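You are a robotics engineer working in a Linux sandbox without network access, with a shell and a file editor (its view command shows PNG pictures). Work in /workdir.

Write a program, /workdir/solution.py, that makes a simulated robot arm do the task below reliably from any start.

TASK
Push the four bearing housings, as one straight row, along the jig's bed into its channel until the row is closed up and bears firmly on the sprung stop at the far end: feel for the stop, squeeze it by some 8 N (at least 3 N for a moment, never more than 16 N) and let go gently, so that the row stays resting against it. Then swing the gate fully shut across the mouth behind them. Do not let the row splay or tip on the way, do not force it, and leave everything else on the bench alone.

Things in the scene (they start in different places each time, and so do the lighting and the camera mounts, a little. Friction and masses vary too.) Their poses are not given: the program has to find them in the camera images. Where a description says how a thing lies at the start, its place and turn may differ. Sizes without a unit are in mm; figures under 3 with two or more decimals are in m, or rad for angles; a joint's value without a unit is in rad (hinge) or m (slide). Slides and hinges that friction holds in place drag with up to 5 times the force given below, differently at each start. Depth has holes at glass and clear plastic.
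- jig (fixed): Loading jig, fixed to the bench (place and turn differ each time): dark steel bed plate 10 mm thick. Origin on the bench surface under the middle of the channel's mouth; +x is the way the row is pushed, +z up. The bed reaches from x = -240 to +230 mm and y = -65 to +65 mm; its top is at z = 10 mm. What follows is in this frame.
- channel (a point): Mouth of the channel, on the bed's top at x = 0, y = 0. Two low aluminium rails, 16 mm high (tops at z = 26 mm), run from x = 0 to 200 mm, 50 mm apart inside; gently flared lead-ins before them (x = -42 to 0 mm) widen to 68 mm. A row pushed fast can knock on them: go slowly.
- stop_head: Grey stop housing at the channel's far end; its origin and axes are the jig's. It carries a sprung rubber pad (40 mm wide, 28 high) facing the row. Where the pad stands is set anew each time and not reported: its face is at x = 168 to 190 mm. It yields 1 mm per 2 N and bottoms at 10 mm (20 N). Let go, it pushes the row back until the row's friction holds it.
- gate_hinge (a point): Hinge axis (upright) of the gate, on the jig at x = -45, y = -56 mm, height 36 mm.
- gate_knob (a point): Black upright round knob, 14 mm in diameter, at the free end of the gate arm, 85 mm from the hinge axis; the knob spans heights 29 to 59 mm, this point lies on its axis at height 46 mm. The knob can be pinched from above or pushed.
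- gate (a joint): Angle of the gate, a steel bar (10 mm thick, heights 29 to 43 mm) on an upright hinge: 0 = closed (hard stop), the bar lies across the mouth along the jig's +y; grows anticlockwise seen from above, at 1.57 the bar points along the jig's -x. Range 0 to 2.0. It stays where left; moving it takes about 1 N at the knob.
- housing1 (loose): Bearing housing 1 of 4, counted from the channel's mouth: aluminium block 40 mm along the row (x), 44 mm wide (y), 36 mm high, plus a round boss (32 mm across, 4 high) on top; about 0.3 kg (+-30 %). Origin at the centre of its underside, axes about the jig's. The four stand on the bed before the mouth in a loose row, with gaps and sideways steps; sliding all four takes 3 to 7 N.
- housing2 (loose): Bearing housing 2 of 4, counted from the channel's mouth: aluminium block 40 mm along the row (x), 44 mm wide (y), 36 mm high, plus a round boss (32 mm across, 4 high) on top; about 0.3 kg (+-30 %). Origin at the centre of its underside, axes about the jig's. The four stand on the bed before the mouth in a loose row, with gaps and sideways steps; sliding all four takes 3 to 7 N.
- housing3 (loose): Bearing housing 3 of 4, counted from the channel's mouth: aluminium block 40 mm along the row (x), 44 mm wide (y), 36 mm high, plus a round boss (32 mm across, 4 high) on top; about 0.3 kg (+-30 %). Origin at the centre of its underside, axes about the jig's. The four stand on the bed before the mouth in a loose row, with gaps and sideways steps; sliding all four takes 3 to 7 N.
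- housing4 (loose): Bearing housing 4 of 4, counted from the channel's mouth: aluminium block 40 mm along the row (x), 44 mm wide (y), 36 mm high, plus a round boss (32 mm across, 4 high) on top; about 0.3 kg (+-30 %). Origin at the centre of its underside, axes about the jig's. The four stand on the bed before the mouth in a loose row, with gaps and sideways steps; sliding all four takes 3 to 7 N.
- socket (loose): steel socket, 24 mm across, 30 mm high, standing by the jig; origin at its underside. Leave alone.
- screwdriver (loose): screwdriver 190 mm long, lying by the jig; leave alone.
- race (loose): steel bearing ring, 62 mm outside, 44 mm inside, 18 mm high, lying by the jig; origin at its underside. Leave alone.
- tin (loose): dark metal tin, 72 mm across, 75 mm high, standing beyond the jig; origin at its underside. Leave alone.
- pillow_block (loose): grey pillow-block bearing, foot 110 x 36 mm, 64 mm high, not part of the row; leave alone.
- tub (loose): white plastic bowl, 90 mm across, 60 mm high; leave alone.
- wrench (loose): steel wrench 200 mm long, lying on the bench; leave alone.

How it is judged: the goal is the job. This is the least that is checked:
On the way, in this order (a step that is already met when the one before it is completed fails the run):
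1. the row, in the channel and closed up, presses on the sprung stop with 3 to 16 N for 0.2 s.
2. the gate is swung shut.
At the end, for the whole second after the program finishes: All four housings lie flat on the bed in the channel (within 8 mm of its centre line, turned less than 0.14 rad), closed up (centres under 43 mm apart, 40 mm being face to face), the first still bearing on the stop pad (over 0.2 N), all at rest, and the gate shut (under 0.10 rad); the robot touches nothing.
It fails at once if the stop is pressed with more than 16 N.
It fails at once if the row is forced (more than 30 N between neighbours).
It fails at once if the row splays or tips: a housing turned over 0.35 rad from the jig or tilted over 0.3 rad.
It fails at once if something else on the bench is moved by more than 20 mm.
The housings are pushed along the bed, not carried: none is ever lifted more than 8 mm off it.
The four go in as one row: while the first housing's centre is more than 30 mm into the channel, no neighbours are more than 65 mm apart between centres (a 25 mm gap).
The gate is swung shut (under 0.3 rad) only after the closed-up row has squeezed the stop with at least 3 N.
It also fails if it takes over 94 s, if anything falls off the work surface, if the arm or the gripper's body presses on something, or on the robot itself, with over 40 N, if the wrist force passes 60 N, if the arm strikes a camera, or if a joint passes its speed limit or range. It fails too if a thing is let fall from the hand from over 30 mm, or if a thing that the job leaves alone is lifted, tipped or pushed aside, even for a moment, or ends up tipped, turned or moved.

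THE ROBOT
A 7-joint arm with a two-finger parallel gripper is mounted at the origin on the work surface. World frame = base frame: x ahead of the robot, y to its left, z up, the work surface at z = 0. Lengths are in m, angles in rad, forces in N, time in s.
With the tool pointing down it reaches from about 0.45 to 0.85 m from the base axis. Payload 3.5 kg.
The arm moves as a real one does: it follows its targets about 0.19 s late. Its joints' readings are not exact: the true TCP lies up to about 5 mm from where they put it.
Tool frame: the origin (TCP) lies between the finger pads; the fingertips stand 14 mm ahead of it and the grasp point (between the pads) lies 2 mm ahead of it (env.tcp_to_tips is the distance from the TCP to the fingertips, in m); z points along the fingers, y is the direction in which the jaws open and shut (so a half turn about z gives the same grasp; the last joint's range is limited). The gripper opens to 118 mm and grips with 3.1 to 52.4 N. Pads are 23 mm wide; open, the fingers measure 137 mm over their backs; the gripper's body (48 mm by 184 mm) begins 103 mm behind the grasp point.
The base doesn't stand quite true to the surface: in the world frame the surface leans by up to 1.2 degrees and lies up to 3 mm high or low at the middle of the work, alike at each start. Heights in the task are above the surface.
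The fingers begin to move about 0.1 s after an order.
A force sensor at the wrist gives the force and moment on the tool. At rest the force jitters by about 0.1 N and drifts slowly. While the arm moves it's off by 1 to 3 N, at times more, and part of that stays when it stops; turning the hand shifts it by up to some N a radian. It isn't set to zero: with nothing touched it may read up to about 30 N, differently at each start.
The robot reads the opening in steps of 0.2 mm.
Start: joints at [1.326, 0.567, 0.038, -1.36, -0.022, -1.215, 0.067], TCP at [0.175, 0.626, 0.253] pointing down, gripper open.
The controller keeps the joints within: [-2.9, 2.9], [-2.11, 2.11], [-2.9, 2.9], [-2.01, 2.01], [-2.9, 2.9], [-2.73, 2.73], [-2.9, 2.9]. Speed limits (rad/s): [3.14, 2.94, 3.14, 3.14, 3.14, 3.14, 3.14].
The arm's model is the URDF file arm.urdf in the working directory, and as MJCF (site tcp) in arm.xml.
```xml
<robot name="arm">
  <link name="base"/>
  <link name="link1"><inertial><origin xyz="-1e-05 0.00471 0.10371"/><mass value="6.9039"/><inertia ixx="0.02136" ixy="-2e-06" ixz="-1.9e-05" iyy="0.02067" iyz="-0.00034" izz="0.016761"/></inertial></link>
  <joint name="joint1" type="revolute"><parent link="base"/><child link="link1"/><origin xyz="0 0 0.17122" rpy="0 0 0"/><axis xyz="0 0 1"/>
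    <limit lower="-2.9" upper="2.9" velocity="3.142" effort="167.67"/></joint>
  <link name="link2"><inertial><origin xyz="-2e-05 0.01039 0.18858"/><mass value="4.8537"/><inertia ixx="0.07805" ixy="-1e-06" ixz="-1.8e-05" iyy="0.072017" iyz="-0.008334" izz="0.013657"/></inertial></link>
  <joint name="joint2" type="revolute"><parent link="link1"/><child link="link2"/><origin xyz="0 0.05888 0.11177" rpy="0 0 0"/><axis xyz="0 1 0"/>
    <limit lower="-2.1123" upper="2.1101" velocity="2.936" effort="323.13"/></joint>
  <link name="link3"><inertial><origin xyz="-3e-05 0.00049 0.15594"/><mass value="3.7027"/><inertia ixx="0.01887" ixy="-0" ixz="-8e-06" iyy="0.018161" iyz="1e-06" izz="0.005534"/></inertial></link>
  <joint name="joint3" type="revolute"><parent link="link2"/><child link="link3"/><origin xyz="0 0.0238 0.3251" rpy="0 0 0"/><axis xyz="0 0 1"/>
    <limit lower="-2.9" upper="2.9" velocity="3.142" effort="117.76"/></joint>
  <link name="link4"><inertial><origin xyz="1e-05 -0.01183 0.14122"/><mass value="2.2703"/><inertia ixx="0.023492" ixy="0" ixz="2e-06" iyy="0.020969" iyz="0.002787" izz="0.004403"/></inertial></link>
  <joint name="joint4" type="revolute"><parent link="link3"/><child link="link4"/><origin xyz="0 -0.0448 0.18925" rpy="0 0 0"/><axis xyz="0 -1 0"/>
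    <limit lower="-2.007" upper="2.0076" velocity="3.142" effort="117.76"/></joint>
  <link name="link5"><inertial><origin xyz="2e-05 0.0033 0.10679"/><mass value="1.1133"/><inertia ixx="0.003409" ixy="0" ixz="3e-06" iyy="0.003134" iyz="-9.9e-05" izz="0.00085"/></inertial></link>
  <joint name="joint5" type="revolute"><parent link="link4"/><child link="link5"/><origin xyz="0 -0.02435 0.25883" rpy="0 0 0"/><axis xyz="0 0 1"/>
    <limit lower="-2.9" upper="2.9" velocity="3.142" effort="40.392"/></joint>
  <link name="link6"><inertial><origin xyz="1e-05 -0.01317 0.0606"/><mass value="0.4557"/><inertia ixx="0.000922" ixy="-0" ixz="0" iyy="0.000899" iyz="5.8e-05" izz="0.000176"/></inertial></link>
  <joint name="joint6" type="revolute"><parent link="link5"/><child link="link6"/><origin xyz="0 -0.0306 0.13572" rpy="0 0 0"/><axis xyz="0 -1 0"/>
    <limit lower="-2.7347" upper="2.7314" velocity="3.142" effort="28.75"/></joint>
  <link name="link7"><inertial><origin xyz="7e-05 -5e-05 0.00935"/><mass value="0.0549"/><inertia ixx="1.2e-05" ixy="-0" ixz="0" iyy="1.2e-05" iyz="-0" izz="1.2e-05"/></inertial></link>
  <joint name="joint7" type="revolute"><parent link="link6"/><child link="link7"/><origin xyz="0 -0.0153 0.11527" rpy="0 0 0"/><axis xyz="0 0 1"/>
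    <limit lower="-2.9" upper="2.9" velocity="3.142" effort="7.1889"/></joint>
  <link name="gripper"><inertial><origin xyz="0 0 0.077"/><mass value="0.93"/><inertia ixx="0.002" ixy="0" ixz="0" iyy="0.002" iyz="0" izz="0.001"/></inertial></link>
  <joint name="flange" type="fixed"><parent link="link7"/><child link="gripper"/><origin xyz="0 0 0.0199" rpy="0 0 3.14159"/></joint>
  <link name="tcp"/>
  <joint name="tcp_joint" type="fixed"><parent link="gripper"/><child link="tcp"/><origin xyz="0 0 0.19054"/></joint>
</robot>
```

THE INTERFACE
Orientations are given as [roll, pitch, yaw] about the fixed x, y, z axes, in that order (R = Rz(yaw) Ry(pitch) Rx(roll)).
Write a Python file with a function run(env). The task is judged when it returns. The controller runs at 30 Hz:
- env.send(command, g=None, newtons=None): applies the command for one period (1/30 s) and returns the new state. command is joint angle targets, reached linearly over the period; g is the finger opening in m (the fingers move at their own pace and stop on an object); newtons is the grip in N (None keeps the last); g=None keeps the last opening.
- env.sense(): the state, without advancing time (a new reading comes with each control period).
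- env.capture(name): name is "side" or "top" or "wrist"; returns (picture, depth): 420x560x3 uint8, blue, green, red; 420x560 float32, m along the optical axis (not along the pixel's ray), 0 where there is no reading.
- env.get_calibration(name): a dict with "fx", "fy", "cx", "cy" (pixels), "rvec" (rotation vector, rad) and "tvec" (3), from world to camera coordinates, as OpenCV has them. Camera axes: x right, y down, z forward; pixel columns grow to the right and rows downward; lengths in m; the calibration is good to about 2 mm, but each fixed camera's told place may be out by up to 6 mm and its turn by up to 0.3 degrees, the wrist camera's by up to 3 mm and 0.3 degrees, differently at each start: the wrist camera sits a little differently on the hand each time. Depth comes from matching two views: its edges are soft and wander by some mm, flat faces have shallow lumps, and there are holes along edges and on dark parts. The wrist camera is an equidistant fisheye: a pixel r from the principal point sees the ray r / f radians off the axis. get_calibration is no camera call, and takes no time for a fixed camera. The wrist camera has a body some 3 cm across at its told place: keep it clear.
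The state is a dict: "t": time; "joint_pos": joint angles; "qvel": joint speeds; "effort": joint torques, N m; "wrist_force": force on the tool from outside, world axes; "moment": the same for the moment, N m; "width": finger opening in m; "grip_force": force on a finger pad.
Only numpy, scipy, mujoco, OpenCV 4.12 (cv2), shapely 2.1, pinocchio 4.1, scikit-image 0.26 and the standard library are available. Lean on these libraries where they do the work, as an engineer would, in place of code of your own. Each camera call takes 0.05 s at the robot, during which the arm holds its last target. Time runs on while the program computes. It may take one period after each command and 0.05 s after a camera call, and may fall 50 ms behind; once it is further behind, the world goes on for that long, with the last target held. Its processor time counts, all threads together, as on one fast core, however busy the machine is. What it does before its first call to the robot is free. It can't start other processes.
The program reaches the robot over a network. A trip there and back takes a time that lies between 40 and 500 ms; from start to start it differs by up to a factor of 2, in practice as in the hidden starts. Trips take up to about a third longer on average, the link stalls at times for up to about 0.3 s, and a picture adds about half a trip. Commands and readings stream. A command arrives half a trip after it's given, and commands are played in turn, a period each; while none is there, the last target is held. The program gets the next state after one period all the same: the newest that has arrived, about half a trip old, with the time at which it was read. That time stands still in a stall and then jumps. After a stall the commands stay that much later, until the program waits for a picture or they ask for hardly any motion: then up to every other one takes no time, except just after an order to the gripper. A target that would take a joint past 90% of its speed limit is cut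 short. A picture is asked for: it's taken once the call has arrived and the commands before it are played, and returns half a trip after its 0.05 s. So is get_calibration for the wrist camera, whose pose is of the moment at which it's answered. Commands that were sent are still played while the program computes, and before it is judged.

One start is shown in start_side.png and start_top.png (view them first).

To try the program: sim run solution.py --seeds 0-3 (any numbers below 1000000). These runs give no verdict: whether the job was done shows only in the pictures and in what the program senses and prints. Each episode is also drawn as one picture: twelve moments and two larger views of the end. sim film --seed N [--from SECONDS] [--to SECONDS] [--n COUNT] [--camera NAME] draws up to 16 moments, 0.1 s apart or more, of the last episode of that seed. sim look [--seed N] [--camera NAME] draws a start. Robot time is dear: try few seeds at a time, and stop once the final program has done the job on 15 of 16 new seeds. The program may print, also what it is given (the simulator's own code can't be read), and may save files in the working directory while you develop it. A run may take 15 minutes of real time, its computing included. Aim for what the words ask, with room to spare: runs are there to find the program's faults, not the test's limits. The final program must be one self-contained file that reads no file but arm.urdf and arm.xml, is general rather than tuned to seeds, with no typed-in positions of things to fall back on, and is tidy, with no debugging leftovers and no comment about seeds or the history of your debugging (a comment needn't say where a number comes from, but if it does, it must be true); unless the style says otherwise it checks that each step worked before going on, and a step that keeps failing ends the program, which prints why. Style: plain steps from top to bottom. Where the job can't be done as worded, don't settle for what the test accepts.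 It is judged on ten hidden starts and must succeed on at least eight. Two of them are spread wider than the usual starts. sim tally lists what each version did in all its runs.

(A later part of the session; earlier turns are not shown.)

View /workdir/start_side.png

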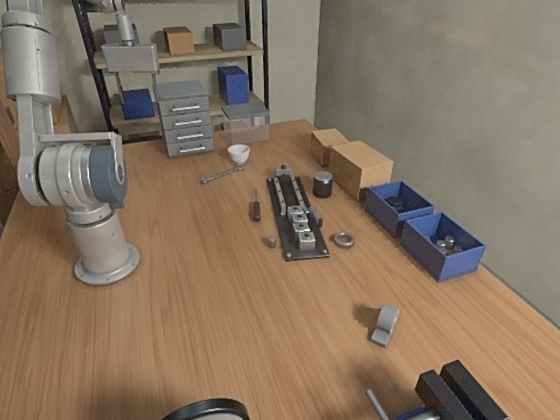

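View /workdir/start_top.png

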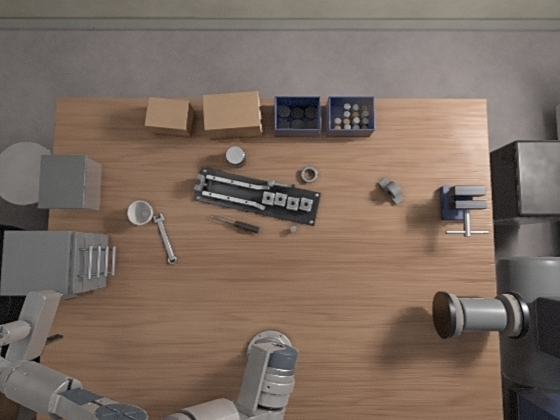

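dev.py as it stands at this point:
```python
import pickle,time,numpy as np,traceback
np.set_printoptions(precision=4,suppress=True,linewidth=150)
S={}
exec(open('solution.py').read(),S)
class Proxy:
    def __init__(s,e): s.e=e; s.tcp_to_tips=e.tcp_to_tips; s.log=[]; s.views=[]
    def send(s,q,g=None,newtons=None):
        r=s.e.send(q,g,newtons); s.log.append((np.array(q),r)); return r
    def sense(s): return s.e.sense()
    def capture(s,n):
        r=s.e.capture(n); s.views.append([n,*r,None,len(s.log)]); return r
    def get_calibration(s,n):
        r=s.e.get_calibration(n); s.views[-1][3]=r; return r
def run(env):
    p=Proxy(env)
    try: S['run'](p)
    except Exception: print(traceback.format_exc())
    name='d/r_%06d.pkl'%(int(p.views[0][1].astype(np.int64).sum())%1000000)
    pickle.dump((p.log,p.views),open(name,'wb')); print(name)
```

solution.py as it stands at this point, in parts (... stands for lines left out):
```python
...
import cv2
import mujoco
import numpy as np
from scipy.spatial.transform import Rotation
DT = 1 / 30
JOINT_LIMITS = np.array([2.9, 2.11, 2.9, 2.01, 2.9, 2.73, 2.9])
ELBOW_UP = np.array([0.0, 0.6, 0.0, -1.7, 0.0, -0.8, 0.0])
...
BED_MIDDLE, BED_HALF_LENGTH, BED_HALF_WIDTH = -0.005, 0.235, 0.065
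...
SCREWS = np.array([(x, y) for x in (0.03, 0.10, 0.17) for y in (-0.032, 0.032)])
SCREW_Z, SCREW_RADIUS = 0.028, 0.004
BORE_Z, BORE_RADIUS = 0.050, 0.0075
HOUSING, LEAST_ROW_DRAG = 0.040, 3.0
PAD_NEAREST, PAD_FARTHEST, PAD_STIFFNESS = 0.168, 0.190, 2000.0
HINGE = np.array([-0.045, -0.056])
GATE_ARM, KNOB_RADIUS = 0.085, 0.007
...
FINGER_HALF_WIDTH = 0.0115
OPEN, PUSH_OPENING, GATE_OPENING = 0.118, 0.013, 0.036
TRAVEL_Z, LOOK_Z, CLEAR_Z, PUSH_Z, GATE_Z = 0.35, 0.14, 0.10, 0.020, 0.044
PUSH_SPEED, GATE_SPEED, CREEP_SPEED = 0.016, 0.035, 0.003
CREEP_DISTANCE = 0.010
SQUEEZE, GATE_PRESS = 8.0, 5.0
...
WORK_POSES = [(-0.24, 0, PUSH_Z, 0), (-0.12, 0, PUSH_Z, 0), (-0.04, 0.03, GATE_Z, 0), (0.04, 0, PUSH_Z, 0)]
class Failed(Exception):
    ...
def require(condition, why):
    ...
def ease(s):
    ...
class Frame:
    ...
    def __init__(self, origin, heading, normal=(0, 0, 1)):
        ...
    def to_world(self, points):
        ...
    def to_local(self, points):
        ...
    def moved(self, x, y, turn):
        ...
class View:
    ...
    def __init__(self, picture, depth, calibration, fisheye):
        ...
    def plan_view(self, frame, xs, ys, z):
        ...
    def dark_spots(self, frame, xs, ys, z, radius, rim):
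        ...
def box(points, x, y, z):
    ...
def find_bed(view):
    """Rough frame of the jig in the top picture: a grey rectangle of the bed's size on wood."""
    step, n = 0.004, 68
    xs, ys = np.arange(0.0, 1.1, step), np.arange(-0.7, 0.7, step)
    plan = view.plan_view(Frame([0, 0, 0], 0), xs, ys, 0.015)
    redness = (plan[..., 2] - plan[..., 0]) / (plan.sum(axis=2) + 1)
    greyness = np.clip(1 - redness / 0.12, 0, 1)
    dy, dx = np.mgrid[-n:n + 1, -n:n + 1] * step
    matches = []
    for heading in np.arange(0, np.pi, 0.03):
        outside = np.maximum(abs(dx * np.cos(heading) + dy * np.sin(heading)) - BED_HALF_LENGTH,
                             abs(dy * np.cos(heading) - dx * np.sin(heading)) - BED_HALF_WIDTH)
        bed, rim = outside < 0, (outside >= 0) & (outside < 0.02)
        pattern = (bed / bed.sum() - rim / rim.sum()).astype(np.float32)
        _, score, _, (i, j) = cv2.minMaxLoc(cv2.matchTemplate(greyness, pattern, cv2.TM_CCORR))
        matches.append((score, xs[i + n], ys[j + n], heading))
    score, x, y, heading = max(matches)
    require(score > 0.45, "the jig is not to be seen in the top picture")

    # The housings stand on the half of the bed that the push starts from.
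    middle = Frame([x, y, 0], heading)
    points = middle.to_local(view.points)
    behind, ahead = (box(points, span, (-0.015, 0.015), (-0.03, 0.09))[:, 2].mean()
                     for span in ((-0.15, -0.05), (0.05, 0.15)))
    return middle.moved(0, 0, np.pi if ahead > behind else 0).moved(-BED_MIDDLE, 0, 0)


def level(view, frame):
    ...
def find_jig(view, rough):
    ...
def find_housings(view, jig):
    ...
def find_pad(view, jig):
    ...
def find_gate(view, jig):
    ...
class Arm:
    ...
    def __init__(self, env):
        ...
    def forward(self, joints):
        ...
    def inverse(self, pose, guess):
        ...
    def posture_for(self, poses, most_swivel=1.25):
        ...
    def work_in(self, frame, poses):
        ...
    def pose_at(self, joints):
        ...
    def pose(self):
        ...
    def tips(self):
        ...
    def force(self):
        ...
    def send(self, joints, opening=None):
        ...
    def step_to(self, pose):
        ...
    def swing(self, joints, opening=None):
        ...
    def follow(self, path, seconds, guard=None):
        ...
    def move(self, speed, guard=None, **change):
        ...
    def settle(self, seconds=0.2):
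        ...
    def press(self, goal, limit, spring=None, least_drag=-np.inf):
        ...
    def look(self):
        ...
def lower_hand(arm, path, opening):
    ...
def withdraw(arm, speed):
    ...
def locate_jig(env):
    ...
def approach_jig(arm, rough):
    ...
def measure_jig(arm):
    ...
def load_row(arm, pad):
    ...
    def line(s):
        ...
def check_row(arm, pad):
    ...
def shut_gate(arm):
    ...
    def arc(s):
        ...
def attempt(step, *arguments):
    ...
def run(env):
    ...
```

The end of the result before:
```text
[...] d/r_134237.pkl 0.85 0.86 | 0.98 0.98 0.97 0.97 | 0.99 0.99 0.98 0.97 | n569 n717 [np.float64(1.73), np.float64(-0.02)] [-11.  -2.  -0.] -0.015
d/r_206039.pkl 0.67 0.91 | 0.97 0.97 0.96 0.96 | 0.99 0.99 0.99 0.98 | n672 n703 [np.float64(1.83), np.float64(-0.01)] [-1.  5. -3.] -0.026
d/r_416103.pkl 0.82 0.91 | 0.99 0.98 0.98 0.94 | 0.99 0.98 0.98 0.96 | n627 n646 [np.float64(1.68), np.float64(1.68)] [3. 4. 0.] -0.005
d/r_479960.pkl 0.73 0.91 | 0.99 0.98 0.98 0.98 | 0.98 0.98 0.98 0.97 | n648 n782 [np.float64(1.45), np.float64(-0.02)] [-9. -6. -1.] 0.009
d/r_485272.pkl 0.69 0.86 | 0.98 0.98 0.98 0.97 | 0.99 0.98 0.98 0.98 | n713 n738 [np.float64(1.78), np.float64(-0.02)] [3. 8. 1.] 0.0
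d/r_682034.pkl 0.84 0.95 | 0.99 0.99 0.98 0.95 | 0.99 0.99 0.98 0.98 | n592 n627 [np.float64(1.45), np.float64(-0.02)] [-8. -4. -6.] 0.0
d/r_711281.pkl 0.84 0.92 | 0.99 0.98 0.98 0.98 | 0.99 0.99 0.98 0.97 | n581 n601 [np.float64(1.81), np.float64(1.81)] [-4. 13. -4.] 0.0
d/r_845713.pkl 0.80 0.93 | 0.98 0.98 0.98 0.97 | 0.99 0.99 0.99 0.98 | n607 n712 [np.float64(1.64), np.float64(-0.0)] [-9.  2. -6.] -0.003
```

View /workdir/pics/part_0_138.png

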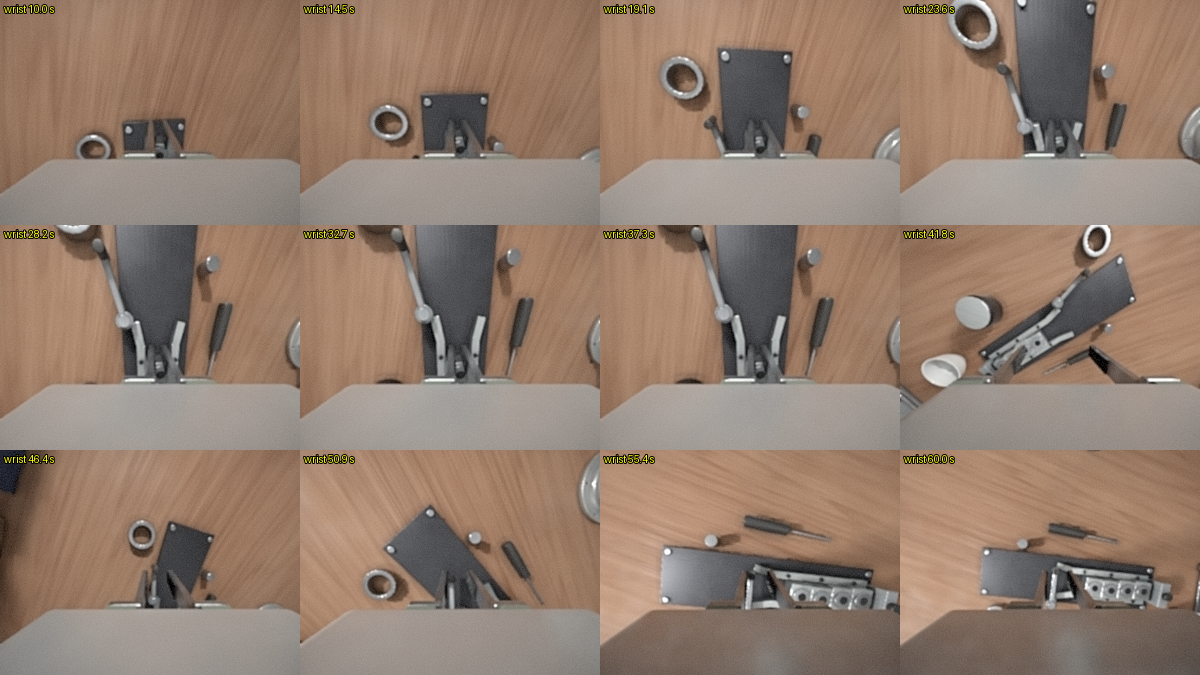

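```bash
cd /workdir; sed -i 's/require(score > 0.45, "the jig is not/require(score > 0.3, "the jig is not/' solution.py; sed -n '1,45p;185,345p' solution.py; sim run solution.py --seeds 2000-2007 | tee f1.txt
```

```text
"""Push four bearing housings into the jig's channel, seat them on the sprung stop, shut the gate.

Lengths are in m, angles in rad, forces in N. A hand pose is (x, y, z, yaw) in the jig's frame:
the place of the fingertips and the turn of the hand, with the fingers pointing down at the bed.
"""
import cv2
import mujoco
import numpy as np
from scipy.spatial.transform import Rotation

DT = 1 / 30
JOINT_LIMITS = np.array([2.9, 2.11, 2.9, 2.01, 2.9, 2.73, 2.9])
ELBOW_UP = np.array([0.0, 0.6, 0.0, -1.7, 0.0, -0.8, 0.0])

# The jig and the housings, in the jig's frame.
BED_MIDDLE, BED_HALF_LENGTH, BED_HALF_WIDTH = -0.005, 0.235, 0.065
# Screws and bores are dark discs whose places and sizes were measured in wrist pictures.
SCREWS = np.array([(x, y) for x in (0.03, 0.10, 0.17) for y in (-0.032, 0.032)])
SCREW_Z, SCREW_RADIUS = 0.028, 0.004
BORE_Z, BORE_RADIUS = 0.050, 0.0075
HOUSING, LEAST_ROW_DRAG = 0.040, 3.0
PAD_NEAREST, PAD_FARTHEST, PAD_STIFFNESS = 0.168, 0.190, 2000.0
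HINGE = np.array([-0.045, -0.056])
GATE_ARM, KNOB_RADIUS = 0.085, 0.007

# The hand and how it is used.
FINGER_HALF_WIDTH = 0.0115
OPEN, PUSH_OPENING, GATE_OPENING = 0.118, 0.013, 0.036
TRAVEL_Z, LOOK_Z, CLEAR_Z, PUSH_Z, GATE_Z = 0.35, 0.14, 0.10, 0.020, 0.044
PUSH_SPEED, GATE_SPEED, CREEP_SPEED = 0.016, 0.035, 0.003
CREEP_DISTANCE = 0.010
SQUEEZE, GATE_PRESS = 8.0, 5.0
# What the arm must reach: start and middle of the push, the shut gate's knob, end of the push.
WORK_POSES = [(-0.24, 0, PUSH_Z, 0), (-0.12, 0, PUSH_Z, 0), (-0.04, 0.03, GATE_Z, 0), (0.04, 0, PUSH_Z, 0)]


class Failed(Exception):
    """A step did not work; the message says why."""


def require(condition, why):
    if not condition:
        raise Failed(why)


        require(score > 0.55, f"only {len(centres)} of the four housings are to be seen")
        centre = np.array([xs[i], ys[j]])
        spots[:, abs(xs - xs[i]) < 0.015] = 0
        if (np.linalg.norm(tops[:, :2] - centre, axis=1) < 0.016).sum() > 60:
            centres.append(centre)
    return np.array(sorted(centres, key=lambda centre: -centre[0]))


def find_pad(view, jig):
    """Least and greatest x of the stop pad's face: all its range if depth does not show it."""
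    face = box(jig.to_local(view.points), (PAD_NEAREST - 0.008, PAD_FARTHEST + 0.005),
               (-0.014, 0.014), (0.018, 0.033))
    return (np.median(face[:, 0]),) * 2 if len(face) > 30 else (PAD_NEAREST, PAD_FARTHEST)


def find_gate(view, jig):
    """Angle of the gate, from depth on top of its bar and knob; the row must be out of its sweep."""
    points = box(jig.to_local(view.points), (-0.15, -0.025), (-0.12, 0.05), (0.039, 0.064))
    x, y = (points[:, :2] - HINGE).T
    radius, angle = np.hypot(x, y), np.arctan2(-x, y)
    angle = angle[(radius > 0.035) & (radius < GATE_ARM + KNOB_RADIUS) & (angle > -0.3)]
    require(len(angle) > 60, "the gate is not to be seen in the wrist picture")
    return np.median(angle)


# ---------------------------------------------------------------- moving

class Arm:
    """Moves the hand through poses in self.frame and reports what it feels there."""

    def __init__(self, env):
        self.env = env
        self.model = mujoco.MjModel.from_xml_path("arm.xml")
        self.data = mujoco.MjData(self.model)
        self.state = env.sense()
        self.target = np.array(self.state["joint_pos"])
        self.frame, self.lean = Frame([0, 0, 0], 0), np.eye(3)
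        self.lookout = self.view = None

    def forward(self, joints):
        self.data.qpos[:] = joints
        mujoco.mj_kinematics(self.model, self.data)
        turn = self.data.site_xmat[0].reshape(3, 3).copy()
        return self.data.site_xpos[0] + self.env.tcp_to_tips * turn[:, 2], turn

    def inverse(self, pose, guess):
        """Joints for a pose, with the elbow's swivel (joint 3) as in the guess; None if there are none."""
        c, s = np.cos(pose[3]), np.sin(pose[3])
        place = self.frame.to_world(pose[:3])
        turn = self.frame.axes @ self.lean @ [[c, s, 0], [s, -c, 0], [0, 0, -1]]
        joints, free, jacobian = guess.copy(), [0, 1, 3, 4, 5, 6], np.zeros((6, 7))
        for _ in range(60):
            tips, axes = self.forward(joints)
            error = np.r_[place - tips, cv2.Rodrigues(turn @ axes.T)[0].ravel()]
            if abs(error).max() < 1e-6:
                return joints
            mujoco.mj_comPos(self.model, self.data)
            mujoco.mj_jac(self.model, self.data, jacobian[:3], jacobian[3:], tips, self.model.site_bodyid[0])
            step = np.linalg.lstsq(jacobian[:, free], error, rcond=None)[0]
            joints[free] += step * min(1, 0.3 / abs(step).max())
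        return None

    def posture_for(self, poses, most_swivel=1.25):
        """Joints at the first pose from which all the poses follow well inside the joints' ranges, or None.

        The elbow swivels out as far as it takes to reach close to the base, and the hand
        may be half a turn from the given yaw, which places the fingers alike.
        """
        for swivel in np.arange(0.3, most_swivel, 0.15):
            joints = ELBOW_UP.copy()
            joints[2] = -swivel
            path = []
            for pose in poses:
                joints = self.inverse(pose, joints)
                if joints is None:
                    break
                path.append(joints)
            else:
                path = np.array(path)
                path[:, 6] -= np.pi * round((path[:, 6].min() + path[:, 6].max()) / 2 / np.pi)
                if (abs(path) < JOINT_LIMITS - 0.06).all():
                    return path[0]
        return None

    def work_in(self, frame, poses):
        """Take up a frame, leaning the wrist away from the base about its x if the poses are too near."""
        self.frame = frame
        away = np.sign(frame.to_local([0, 0, 0])[1])
        for angle in np.arange(0, 0.26, 0.05):
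            self.lean = Rotation.from_euler("x", away * angle).as_matrix()
            if self.posture_for(poses, most_swivel=0.8) is not None:
                return
        require(self.posture_for(poses) is not None, "the jig is out of the arm's reach")

    def pose_at(self, joints):
        tips, turn = self.forward(joints)
        ahead = turn[:, 0] @ self.frame.axes @ self.lean
        return np.r_[self.frame.to_local(tips), np.arctan2(ahead[1], ahead[0])]

    @property
    def pose(self):
        """The pose last commanded."""
        return self.pose_at(self.target)

    @property
    def tips(self):
        """Where the joints' readings put the fingertips."""
        return self.pose_at(self.state["joint_pos"])[:3]

    @property
    def force(self):
        """The force that the hand exerts, with the sensor's offset still in it."""
        return -np.asarray(self.state["wrist_force"]) @ self.frame.axes

    def send(self, joints, opening=None):
        require(joints is not None and (abs(joints) < JOINT_LIMITS - 0.01).all(), "a move leaves the arm's reach")
        self.target = joints
        self.state = self.env.send(joints, opening)

    def step_to(self, pose):
        self.send(self.inverse(pose, self.target))

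    def swing(self, joints, opening=None):
        """Move straight in joint space."""
        require(joints is not None, "a pose is out of the arm's reach")
        start = self.target
        steps = int((0.5 + abs(joints - start).max() / 0.9) / DT)
        for i in range(1, steps + 1):
            self.send(start + (joints - start) * ease(i / steps), opening)

    def follow(self, path, seconds, guard=None):
        """Run along path(0..1) at a steady pace with soft ends; stop if the force changes by more than guard."""
        steps = max(round(seconds / DT), 2)
        ramp = np.minimum(np.arange(1, steps + 1), np.arange(steps, 0, -1))
        progress = np.cumsum(np.minimum(ramp, 0.5 / DT))
        before = self.force
        for s in progress / progress[-1]:
            self.step_to(path(s))
            if guard and np.linalg.norm(self.force - before) > guard:
                place = self.tips
                self.step_to(self.pose_at(self.state["joint_pos"]))
                raise Failed(f"the hand met more than {guard:.0f} N at {np.round(place * 1000)} mm on the jig")

    def move(self, speed, guard=None, **change):
        """Move in a straight line to the given x, y or z."""
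        start = self.pose
        end = np.array([change.get(name, value) for name, value in zip("xyz_", start)])
        self.follow(lambda s: start + (end - start) * s, 0.5 + np.linalg.norm(end - start) / speed, guard)

    def settle(self, seconds=0.2):
        """Wait until the readings show the arm at rest; returns the mean force over the last seconds."""
        forces, began = [], self.state["t"]
        for _ in range(round(4 / DT)):
            last = self.state["t"]
            self.send(self.target)
            still = (abs(self.state["qvel"]).max() < 0.006 and self.state["t"] > began + 0.2
                     and np.linalg.norm(self.tips - self.pose[:3]) < 0.010)
            if not still:
                forces = []
            elif self.state["t"] > last:
                forces.append(self.force)
seed 2000: ran (65.83 s, 0.28 s of it while the program computed)
  peaks (forces smoothed over 0.04 s; joint_speed as a share of its limit): {'wrist_N': 19.92, 'joint_speed': 0.43}
  printed:
    squeezed the stop with 7.9 N; felt 2.3 N per mm
    row: centres up to 40.0 mm apart, 2.5 mm into the pad
    pressed the gate home with 6.9 N; it stands at -0.02 rad
    row: centres up to 40.0 mm apart, 2.5 mm into the pad
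    done
seed 2001: ran (64.36 s, 0.34 s of it while the program computed)
  peaks (forces smoothed over 0.04 s; joint_speed as a share of its limit): {'wrist_N': 22.2, 'joint_speed': 0.44}
  printed:
    squeezed the stop with 8.0 N; felt 2.2 N per mm
    row: centres up to 40.0 mm apart, 0.6 mm into the pad
    pressed the gate home with 6.7 N; it stands at -0.03 rad
    row: centres up to 40.0 mm apart, 1.1 mm into the pad
    done
seed 2002: ran (68.87 s, 0.28 s of it while the program computed)
  peaks (forces smoothed over 0.04 s; joint_speed as a share of its limit): {'wrist_N': 20.0, 'joint_speed': 0.43}
  printed:
    squeezed the stop with 7.8 N; felt 2.7 N per mm
    row: centres up to 40.0 mm apart, 1.6 mm into the pad
    pressed the gate home with 4.8 N; it stands at -0.02 rad
    row: centres up to 40.0 mm apart, 1.6 mm into the pad
    done
seed 2003: ran (66.1 s, 0.33 s of it while the program computed)
  peaks (forces smoothed over 0.04 s; joint_speed as a share of its limit): {'wrist_N': 23.09, 'joint_speed': 0.43}
  printed:
    squeezed the stop with 8.0 N; felt 2.2 N per mm
    row: centres up to 40.0 mm apart, 1.9 mm into the pad
    pressed the gate home with 8.3 N; it stands at -0.02 rad
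    row: centres up to 40.0 mm apart, 1.9 mm into the pad
    done
seed 2004: ran (66.28 s, 0.31 s of it while the program computed)
  peaks (forces smoothed over 0.04 s; joint_speed as a share of its limit): {'wrist_N': 24.79, 'joint_speed': 0.44}
  printed:
    squeezed the stop with 8.0 N; felt 1.9 N per mm
    row: centres up to 40.0 mm apart, 2.6 mm into the pad
    pressed the gate home with 9.7 N; it stands at -0.02 rad
    row: centres up to 40.0 mm apart, 2.6 mm into the pad
    done
seed 2005: ran (65.59 s, 0.25 s of it while the program computed)
  peaks (forces smoothed over 0.04 s; joint_speed as a share of its limit): {'wrist_N': 23.81, 'joint_speed': 0.42}
  printed:
    squeezed the stop with 8.1 N; felt 1.8 N per mm
    row: centres up to 40.5 mm apart, 3.0 mm into the pad
    pressed the gate home with 6.9 N; it stands at -0.00 rad
    row: centres up to 40.5 mm apart, 2.5 mm into the pad
    done
seed 2006: ran (66.0 s, 0.32 s of it while the program computed)
  peaks (forces smoothed over 0.04 s; joint_speed as a share of its limit): {'wrist_N': 23.26, 'joint_speed': 0.43}
  printed:
    squeezed the stop with 7.9 N; felt 2.3 N per mm
    row: centres up to 40.0 mm apart, 2.9 mm into the pad
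    pressed the gate home with 5.1 N; it stands at -0.02 rad
    row: centres up to 40.0 mm apart, 2.9 mm into the pad
    done
seed 2007: ran (68.81 s, 0.32 s of it while the program computed)
  peaks (forces smoothed over 0.04 s; joint_speed as a share of its limit): {'wrist_N': 21.4, 'joint_speed': 0.45}
  printed:
    squeezed the stop with 8.0 N; felt 2.6 N per mm
    row: centres up to 40.5 mm apart, 2.4 mm into the pad
    pressed the gate home with 7.4 N; it stands at -0.00 rad
    row: centres up to 40.5 mm apart, 2.4 mm into the pad
    done
seed 2000 drawn, picture: /workdir/pics/film_22_2000.png
seed 2001 drawn, picture: /workdir/pics/film_22_2001.png
seed 2002 drawn, picture: /workdir/pics/film_22_2002.png
seed 2003 drawn, picture: /workdir/pics/film_22_2003.png
seed 2004 drawn, picture: /workdir/pics/film_22_2004.png
seed 2005 drawn, picture: /workdir/pics/film_22_2005.png
seed 2006 drawn, picture: /workdir/pics/film_22_2006.png
seed 2007 drawn, picture: /workdir/pics/film_22_2007.png
8 run
```

```bash
cd /workdir; cat > ends.py <<'E'
import sys,cv2,numpy as np
ims=[]
for f in sys.argv[1:]:
    im=cv2.imread(f);a=im[720:1020,:600].copy();b=cv2.resize(im[800:1000,690:1090],(600,300),interpolation=cv2.INTER_CUBIC)[:, 60:500]
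    cv2.putText(a,f[-8:-4],(5,20),0,.7,(0,255,255),2);ims.append(np.hstack([a,b]))
cv2.imwrite('e.png',np.vstack([np.hstack(ims[i:i+2]) for i in range(0,len(ims),2)]))
E
python3 ends.py $(grep -o '/workdir/pics/.*png' f1.txt); sim run dev.py --seeds 2001 | tee o.txt; python3 plot.py $(grep -o 'd/r_.*pkl' o.txt)
```

View /workdir/e.png

View /workdir/m.png

```text
seed 2001: ran (64.4 s, 0.38 s of it while the program computed)
  peaks (forces smoothed over 0.04 s; joint_speed as a share of its limit): {'wrist_N': 22.2, 'joint_speed': 0.44}
  printed:
    squeezed the stop with 8.0 N; felt 2.2 N per mm
    row: centres up to 40.0 mm apart, 0.6 mm into the pad
    pressed the gate home with 7.0 N; it stands at -0.02 rad
    row: centres up to 40.0 mm apart, 1.1 mm into the pad
    done
    d/r_095245.pkl
seed 2001 drawn, picture: /workdir/pics/film_23_2001.png
1 run
```

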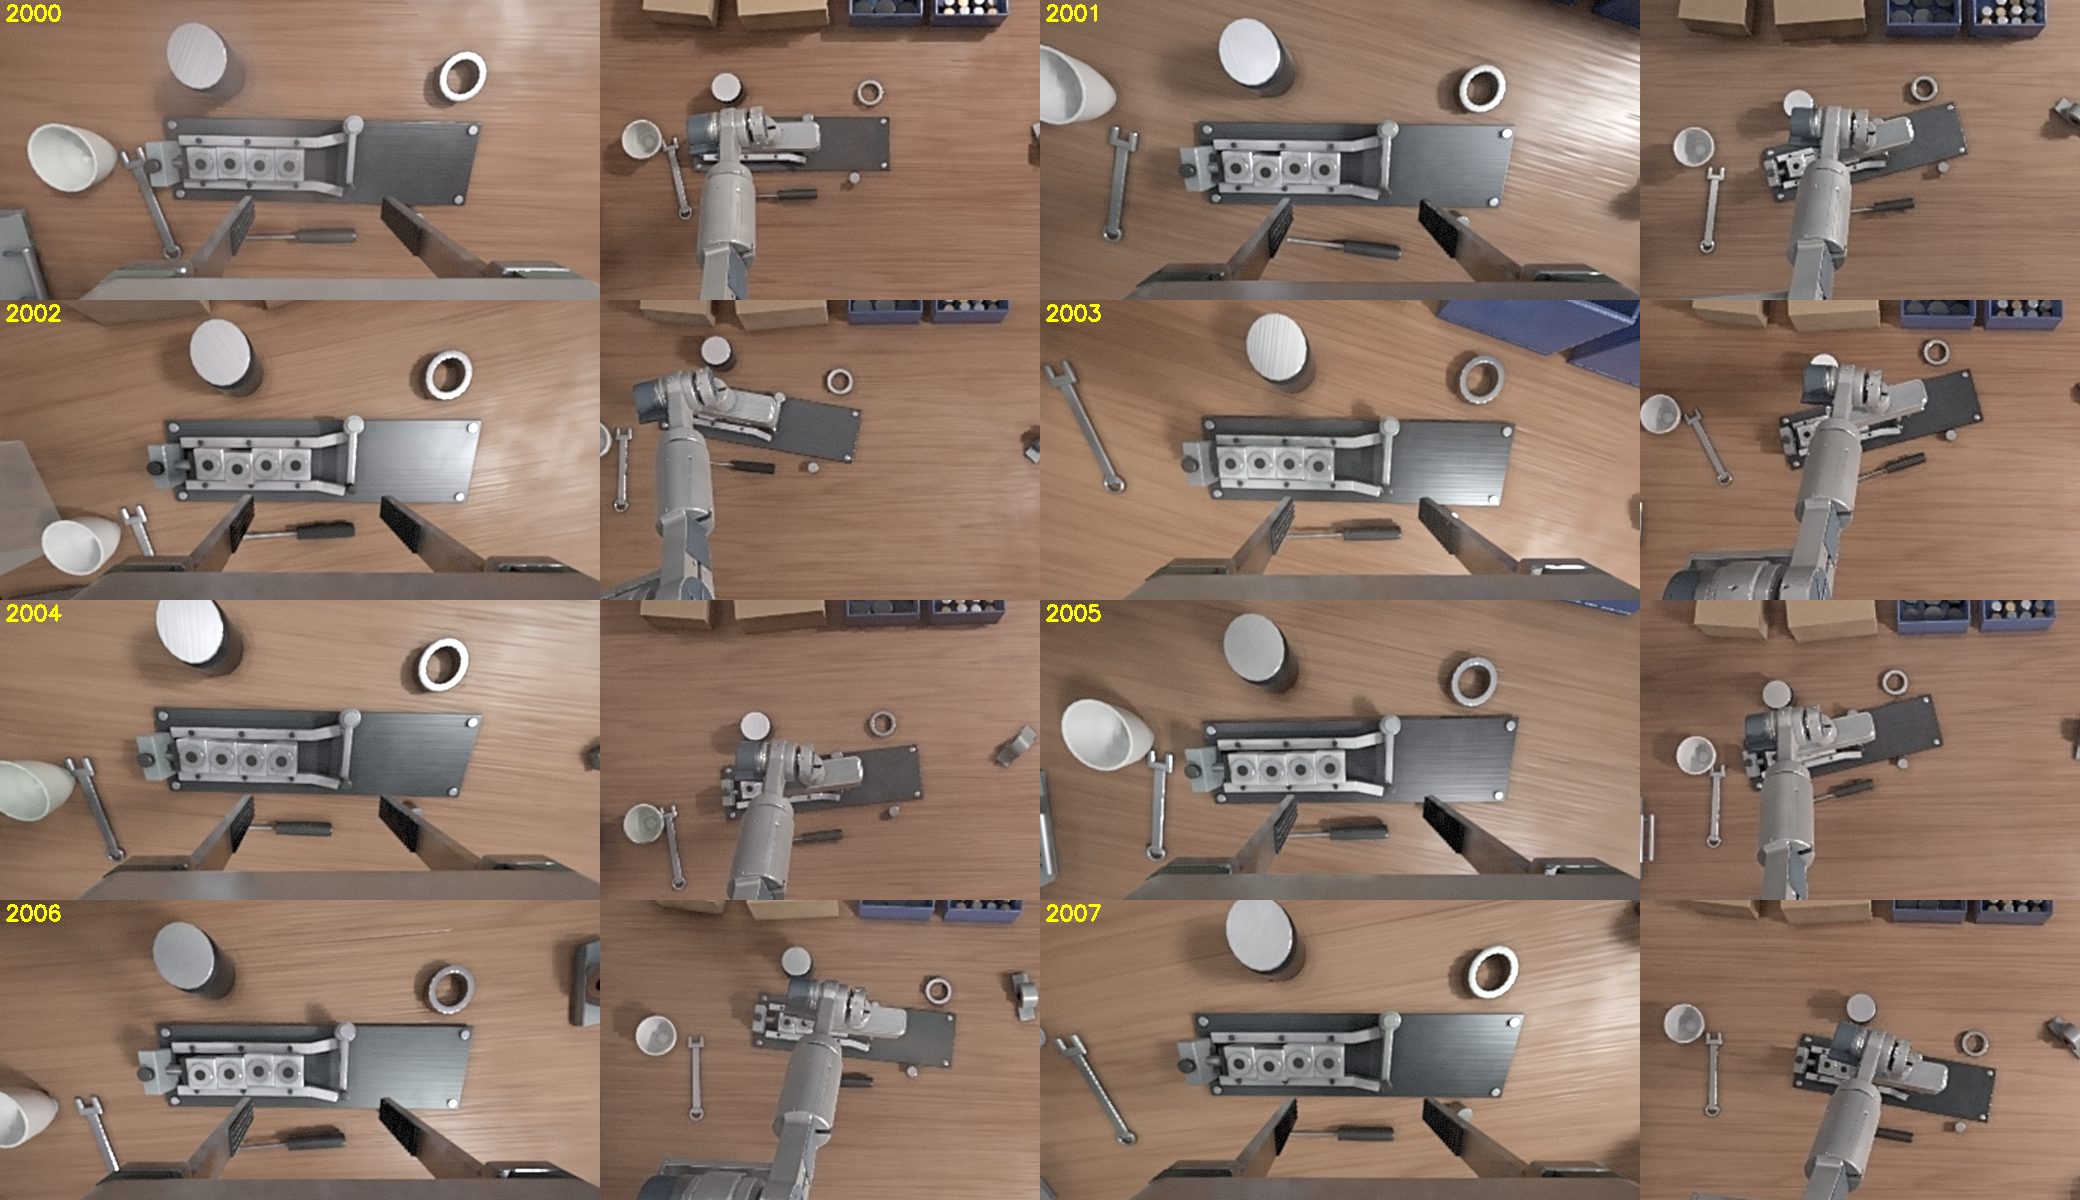

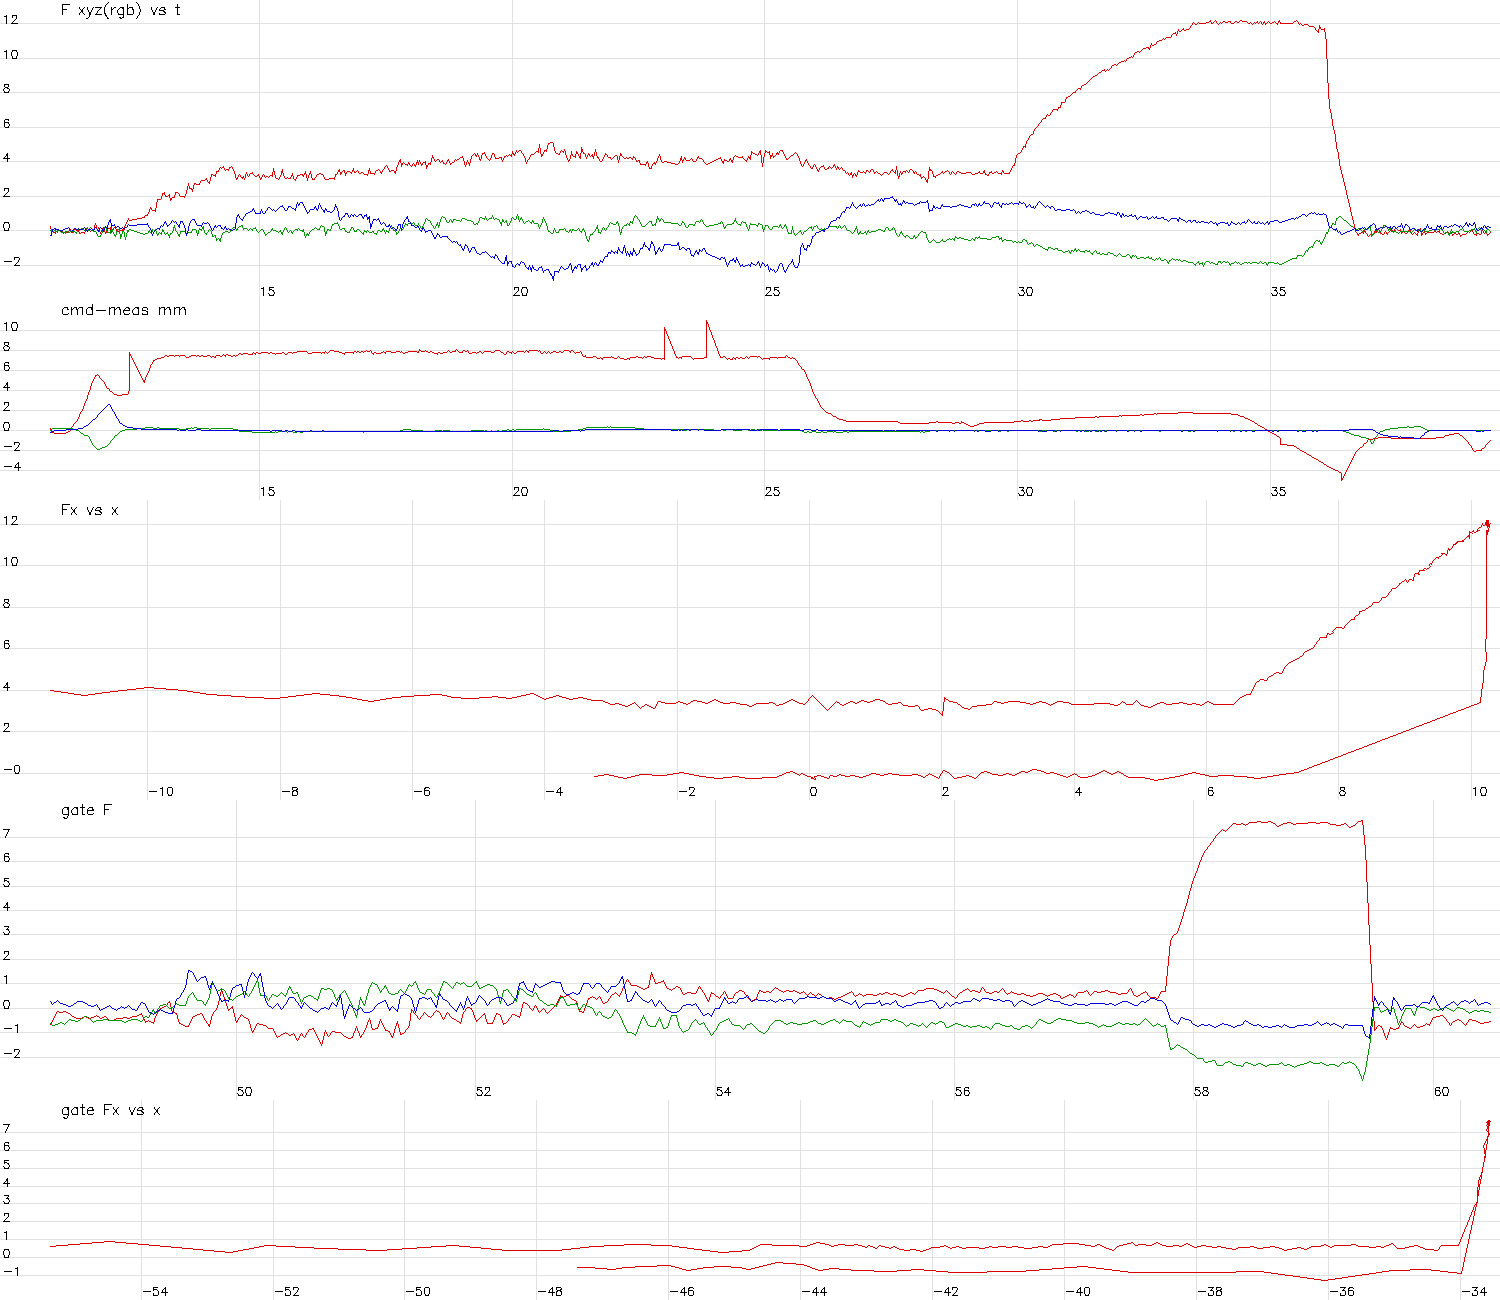

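```bash
cd /workdir; sim run solution.py --seeds 2008-2015 | tee f2.txt | grep -v drawn; python3 ends.py $(grep -o '/workdir/pics/.*png' f2.txt); sim tally
```

View /workdir/e.png

```text
seed 2008: ran (66.84 s, 0.38 s of it while the program computed)
  peaks (forces smoothed over 0.04 s; joint_speed as a share of its limit): {'wrist_N': 20.26, 'joint_speed': 0.45}
  printed:
    squeezed the stop with 8.1 N; felt 2.3 N per mm
    row: centres up to 40.5 mm apart, 2.8 mm into the pad
    pressed the gate home with 6.3 N; it stands at -0.00 rad
    row: centres up to 40.5 mm apart, 2.8 mm into the pad
    done
seed 2009: ran (67.51 s, 0.28 s of it while the program computed)
  peaks (forces smoothed over 0.04 s; joint_speed as a share of its limit): {'wrist_N': 21.41, 'joint_speed': 0.42}
  printed:
    squeezed the stop with 7.9 N; felt 2.3 N per mm
    row: centres up to 40.5 mm apart, 3.3 mm into the pad
    pressed the gate home with 5.8 N; it stands at -0.01 rad
    row: centres up to 40.5 mm apart, 3.3 mm into the pad
    done
seed 2010: ran (66.82 s, 0.33 s of it while the program computed)
  peaks (forces smoothed over 0.04 s; joint_speed as a share of its limit): {'wrist_N': 20.85, 'joint_speed': 0.45}
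  printed:
    squeezed the stop with 8.0 N; felt 2.4 N per mm
    row: centres up to 40.5 mm apart, 2.0 mm into the pad
    pressed the gate home with 9.2 N; it stands at -0.01 rad
    row: centres up to 40.5 mm apart, 2.0 mm into the pad
    done
seed 2011: ran (67.5 s, 0.33 s of it while the program computed)
  peaks (forces smoothed over 0.04 s; joint_speed as a share of its limit): {'wrist_N': 22.15, 'joint_speed': 0.44}
  printed:
    squeezed the stop with 8.0 N; felt 1.9 N per mm
    row: centres up to 40.5 mm apart, 3.0 mm into the pad
    pressed the gate home with 6.8 N; it stands at -0.02 rad
    row: centres up to 40.5 mm apart, 3.0 mm into the pad
    done
seed 2012: ran (68.31 s, 0.28 s of it while the program computed)
  peaks (forces smoothed over 0.04 s; joint_speed as a share of its limit): {'wrist_N': 22.06, 'joint_speed': 0.46}
  printed:
    squeezed the stop with 7.9 N; felt 2.2 N per mm
    row: centres up to 40.0 mm apart, 1.9 mm into the pad
    pressed the gate home with 7.5 N; it stands at -0.01 rad
    row: centres up to 40.5 mm apart, 2.4 mm into the pad
    done
seed 2013: ran (68.05 s, 0.25 s of it while the program computed)
  peaks (forces smoothed over 0.04 s; joint_speed as a share of its limit): {'wrist_N': 23.54, 'joint_speed': 0.42}
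  printed:
    squeezed the stop with 8.3 N; felt 1.8 N per mm
    row: centres up to 40.0 mm apart, 2.7 mm into the pad
    pressed the gate home with 5.2 N; it stands at -0.03 rad
    row: centres up to 40.0 mm apart, 2.7 mm into the pad
    done
seed 2014: ran (67.65 s, 0.33 s of it while the program computed)
  peaks (forces smoothed over 0.04 s; joint_speed as a share of its limit): {'wrist_N': 24.51, 'joint_speed': 0.45}
  printed:
    squeezed the stop with 8.1 N; felt 2.3 N per mm
    row: centres up to 40.5 mm apart, 1.7 mm into the pad
    pressed the gate home with 7.3 N; it stands at -0.01 rad
    row: centres up to 40.5 mm apart, 1.7 mm into the pad
    done
seed 2015: ran (67.58 s, 0.28 s of it while the program computed)
  peaks (forces smoothed over 0.04 s; joint_speed as a share of its limit): {'wrist_N': 24.62, 'joint_speed': 0.46}
  printed:
    squeezed the stop with 8.1 N; felt 2.0 N per mm
    row: centres up to 40.5 mm apart, 2.5 mm into the pad
    pressed the gate home with 5.3 N; it stands at -0.01 rad
    row: centres up to 40.5 mm apart, 2.5 mm into the pad
    done
8 run
version 1, probe0.py: 1 runs, on seeds 1; peak wrist force 5 N, highest fall 0 mm, largest shift of a thing to be left alone 0 mm
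version 2, probe1.py: 2 runs, on seeds 1-2; peak wrist force 18 N, highest fall 0 mm, largest shift of a thing to be left alone 0 mm
version 3, dev.py: 10 runs, on seeds 1-5,100,115-116,138,2001; peak wrist force 25 N, highest fall 0 mm, largest shift of a thing to be left alone 0 mm
version 4, dev2.py: 2 runs, on seeds 2-3; peak wrist force 22 N, highest fall 0 mm, largest shift of a thing to be left alone 0 mm
version 5, solution.py as it stands: 16 runs, on seeds 2000-2015; peak wrist force 25 N, highest fall 0 mm, largest shift of a thing to be left alone 0 mm
```

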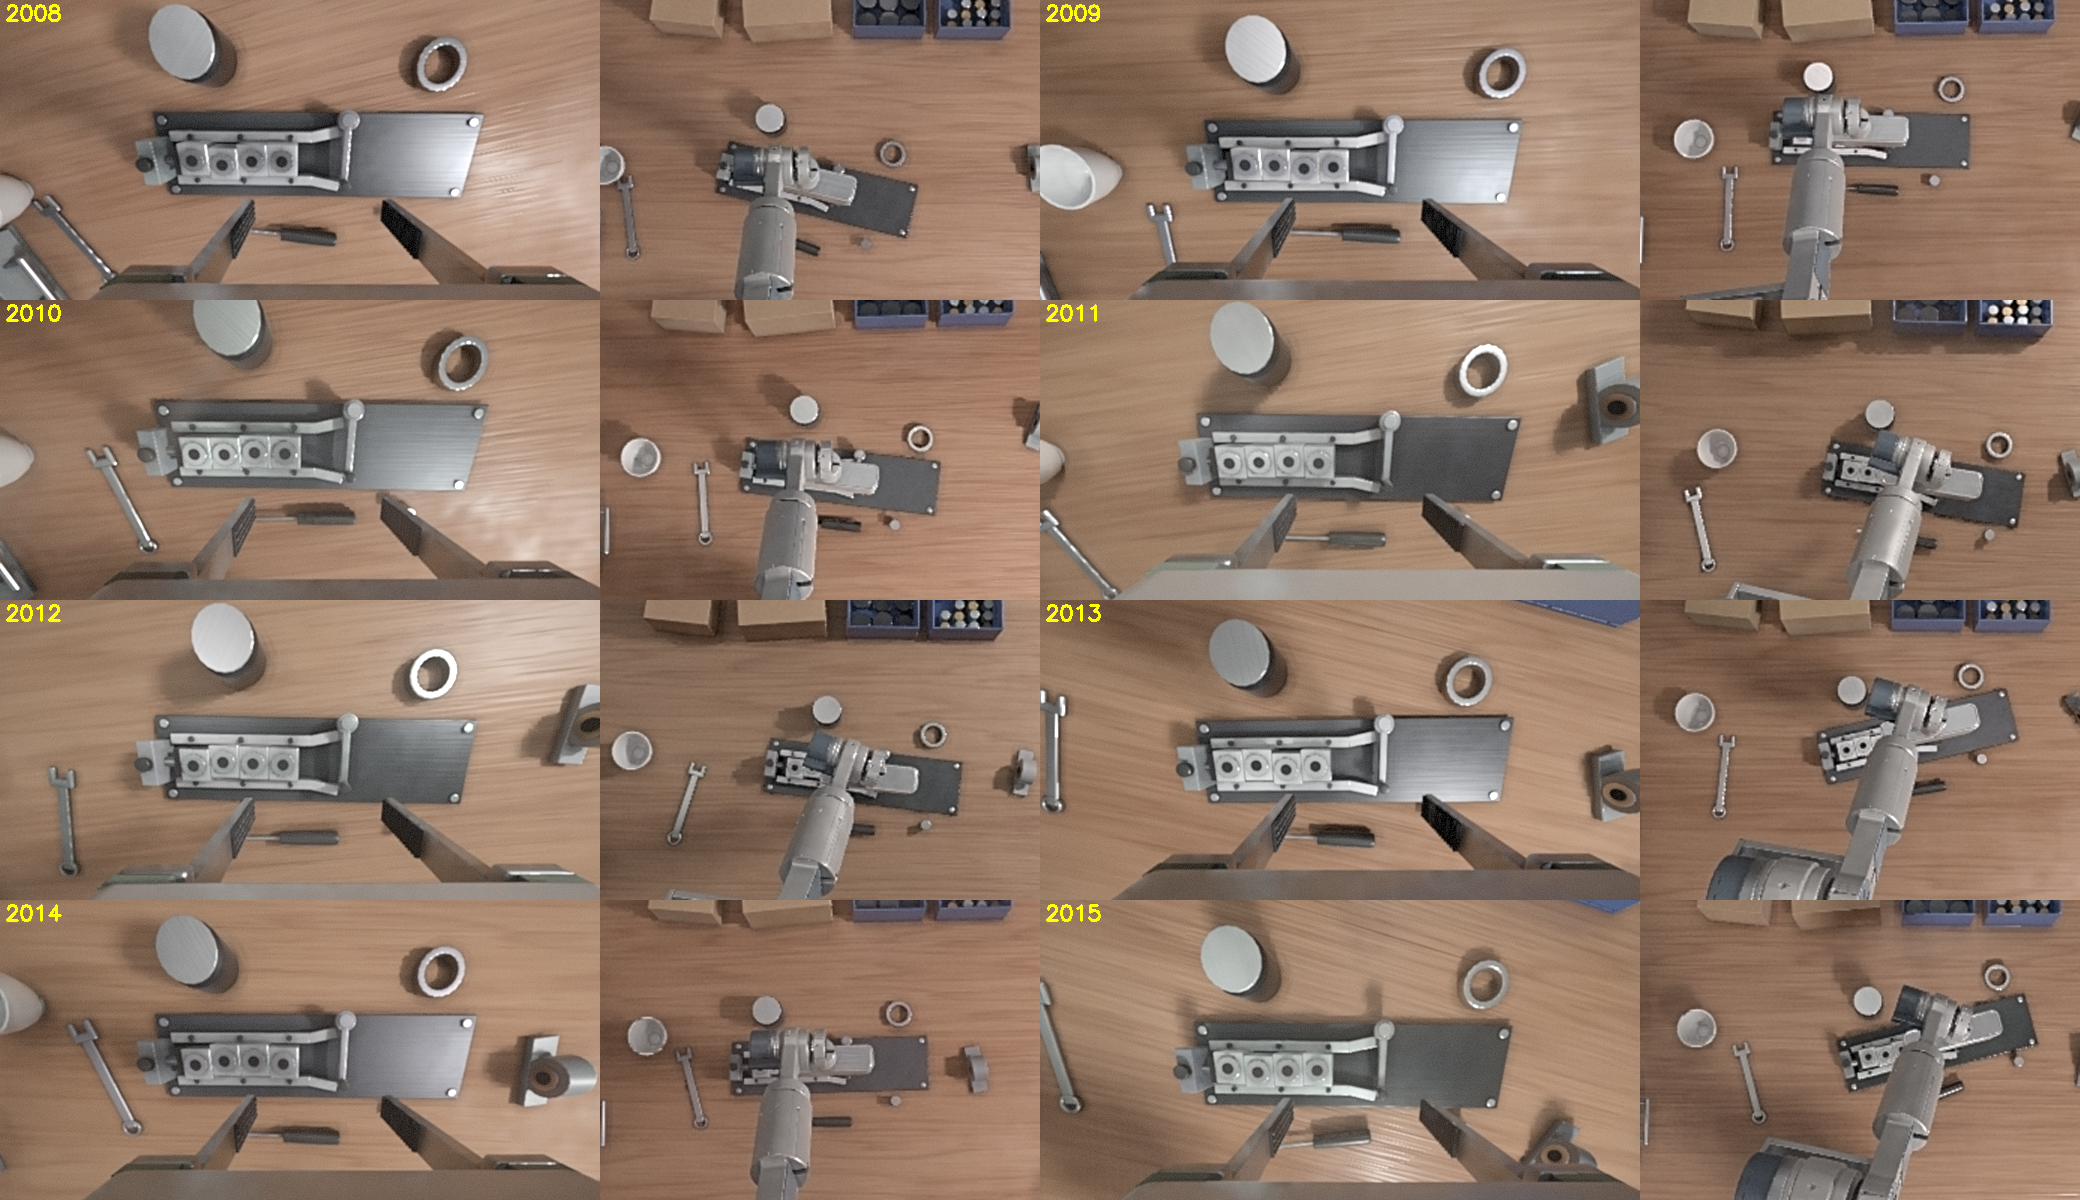

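```bash
cd /workdir; mkdir -p scratch; for f in *.py *.txt m*.png e.png hold.png d; do [ "$f" != solution.py ] && mv "$f" scratch/; done; ls; sim tally | tail -1
```

```text
arm.urdf
arm.xml
pics
scratch
solution.py
start_side.png
start_top.png
version 5, solution.py as it stands: 16 runs, on seeds 2000-2015; peak wrist force 25 N, highest fall 0 mm, largest shift of a thing to be left alone 0 mm
```

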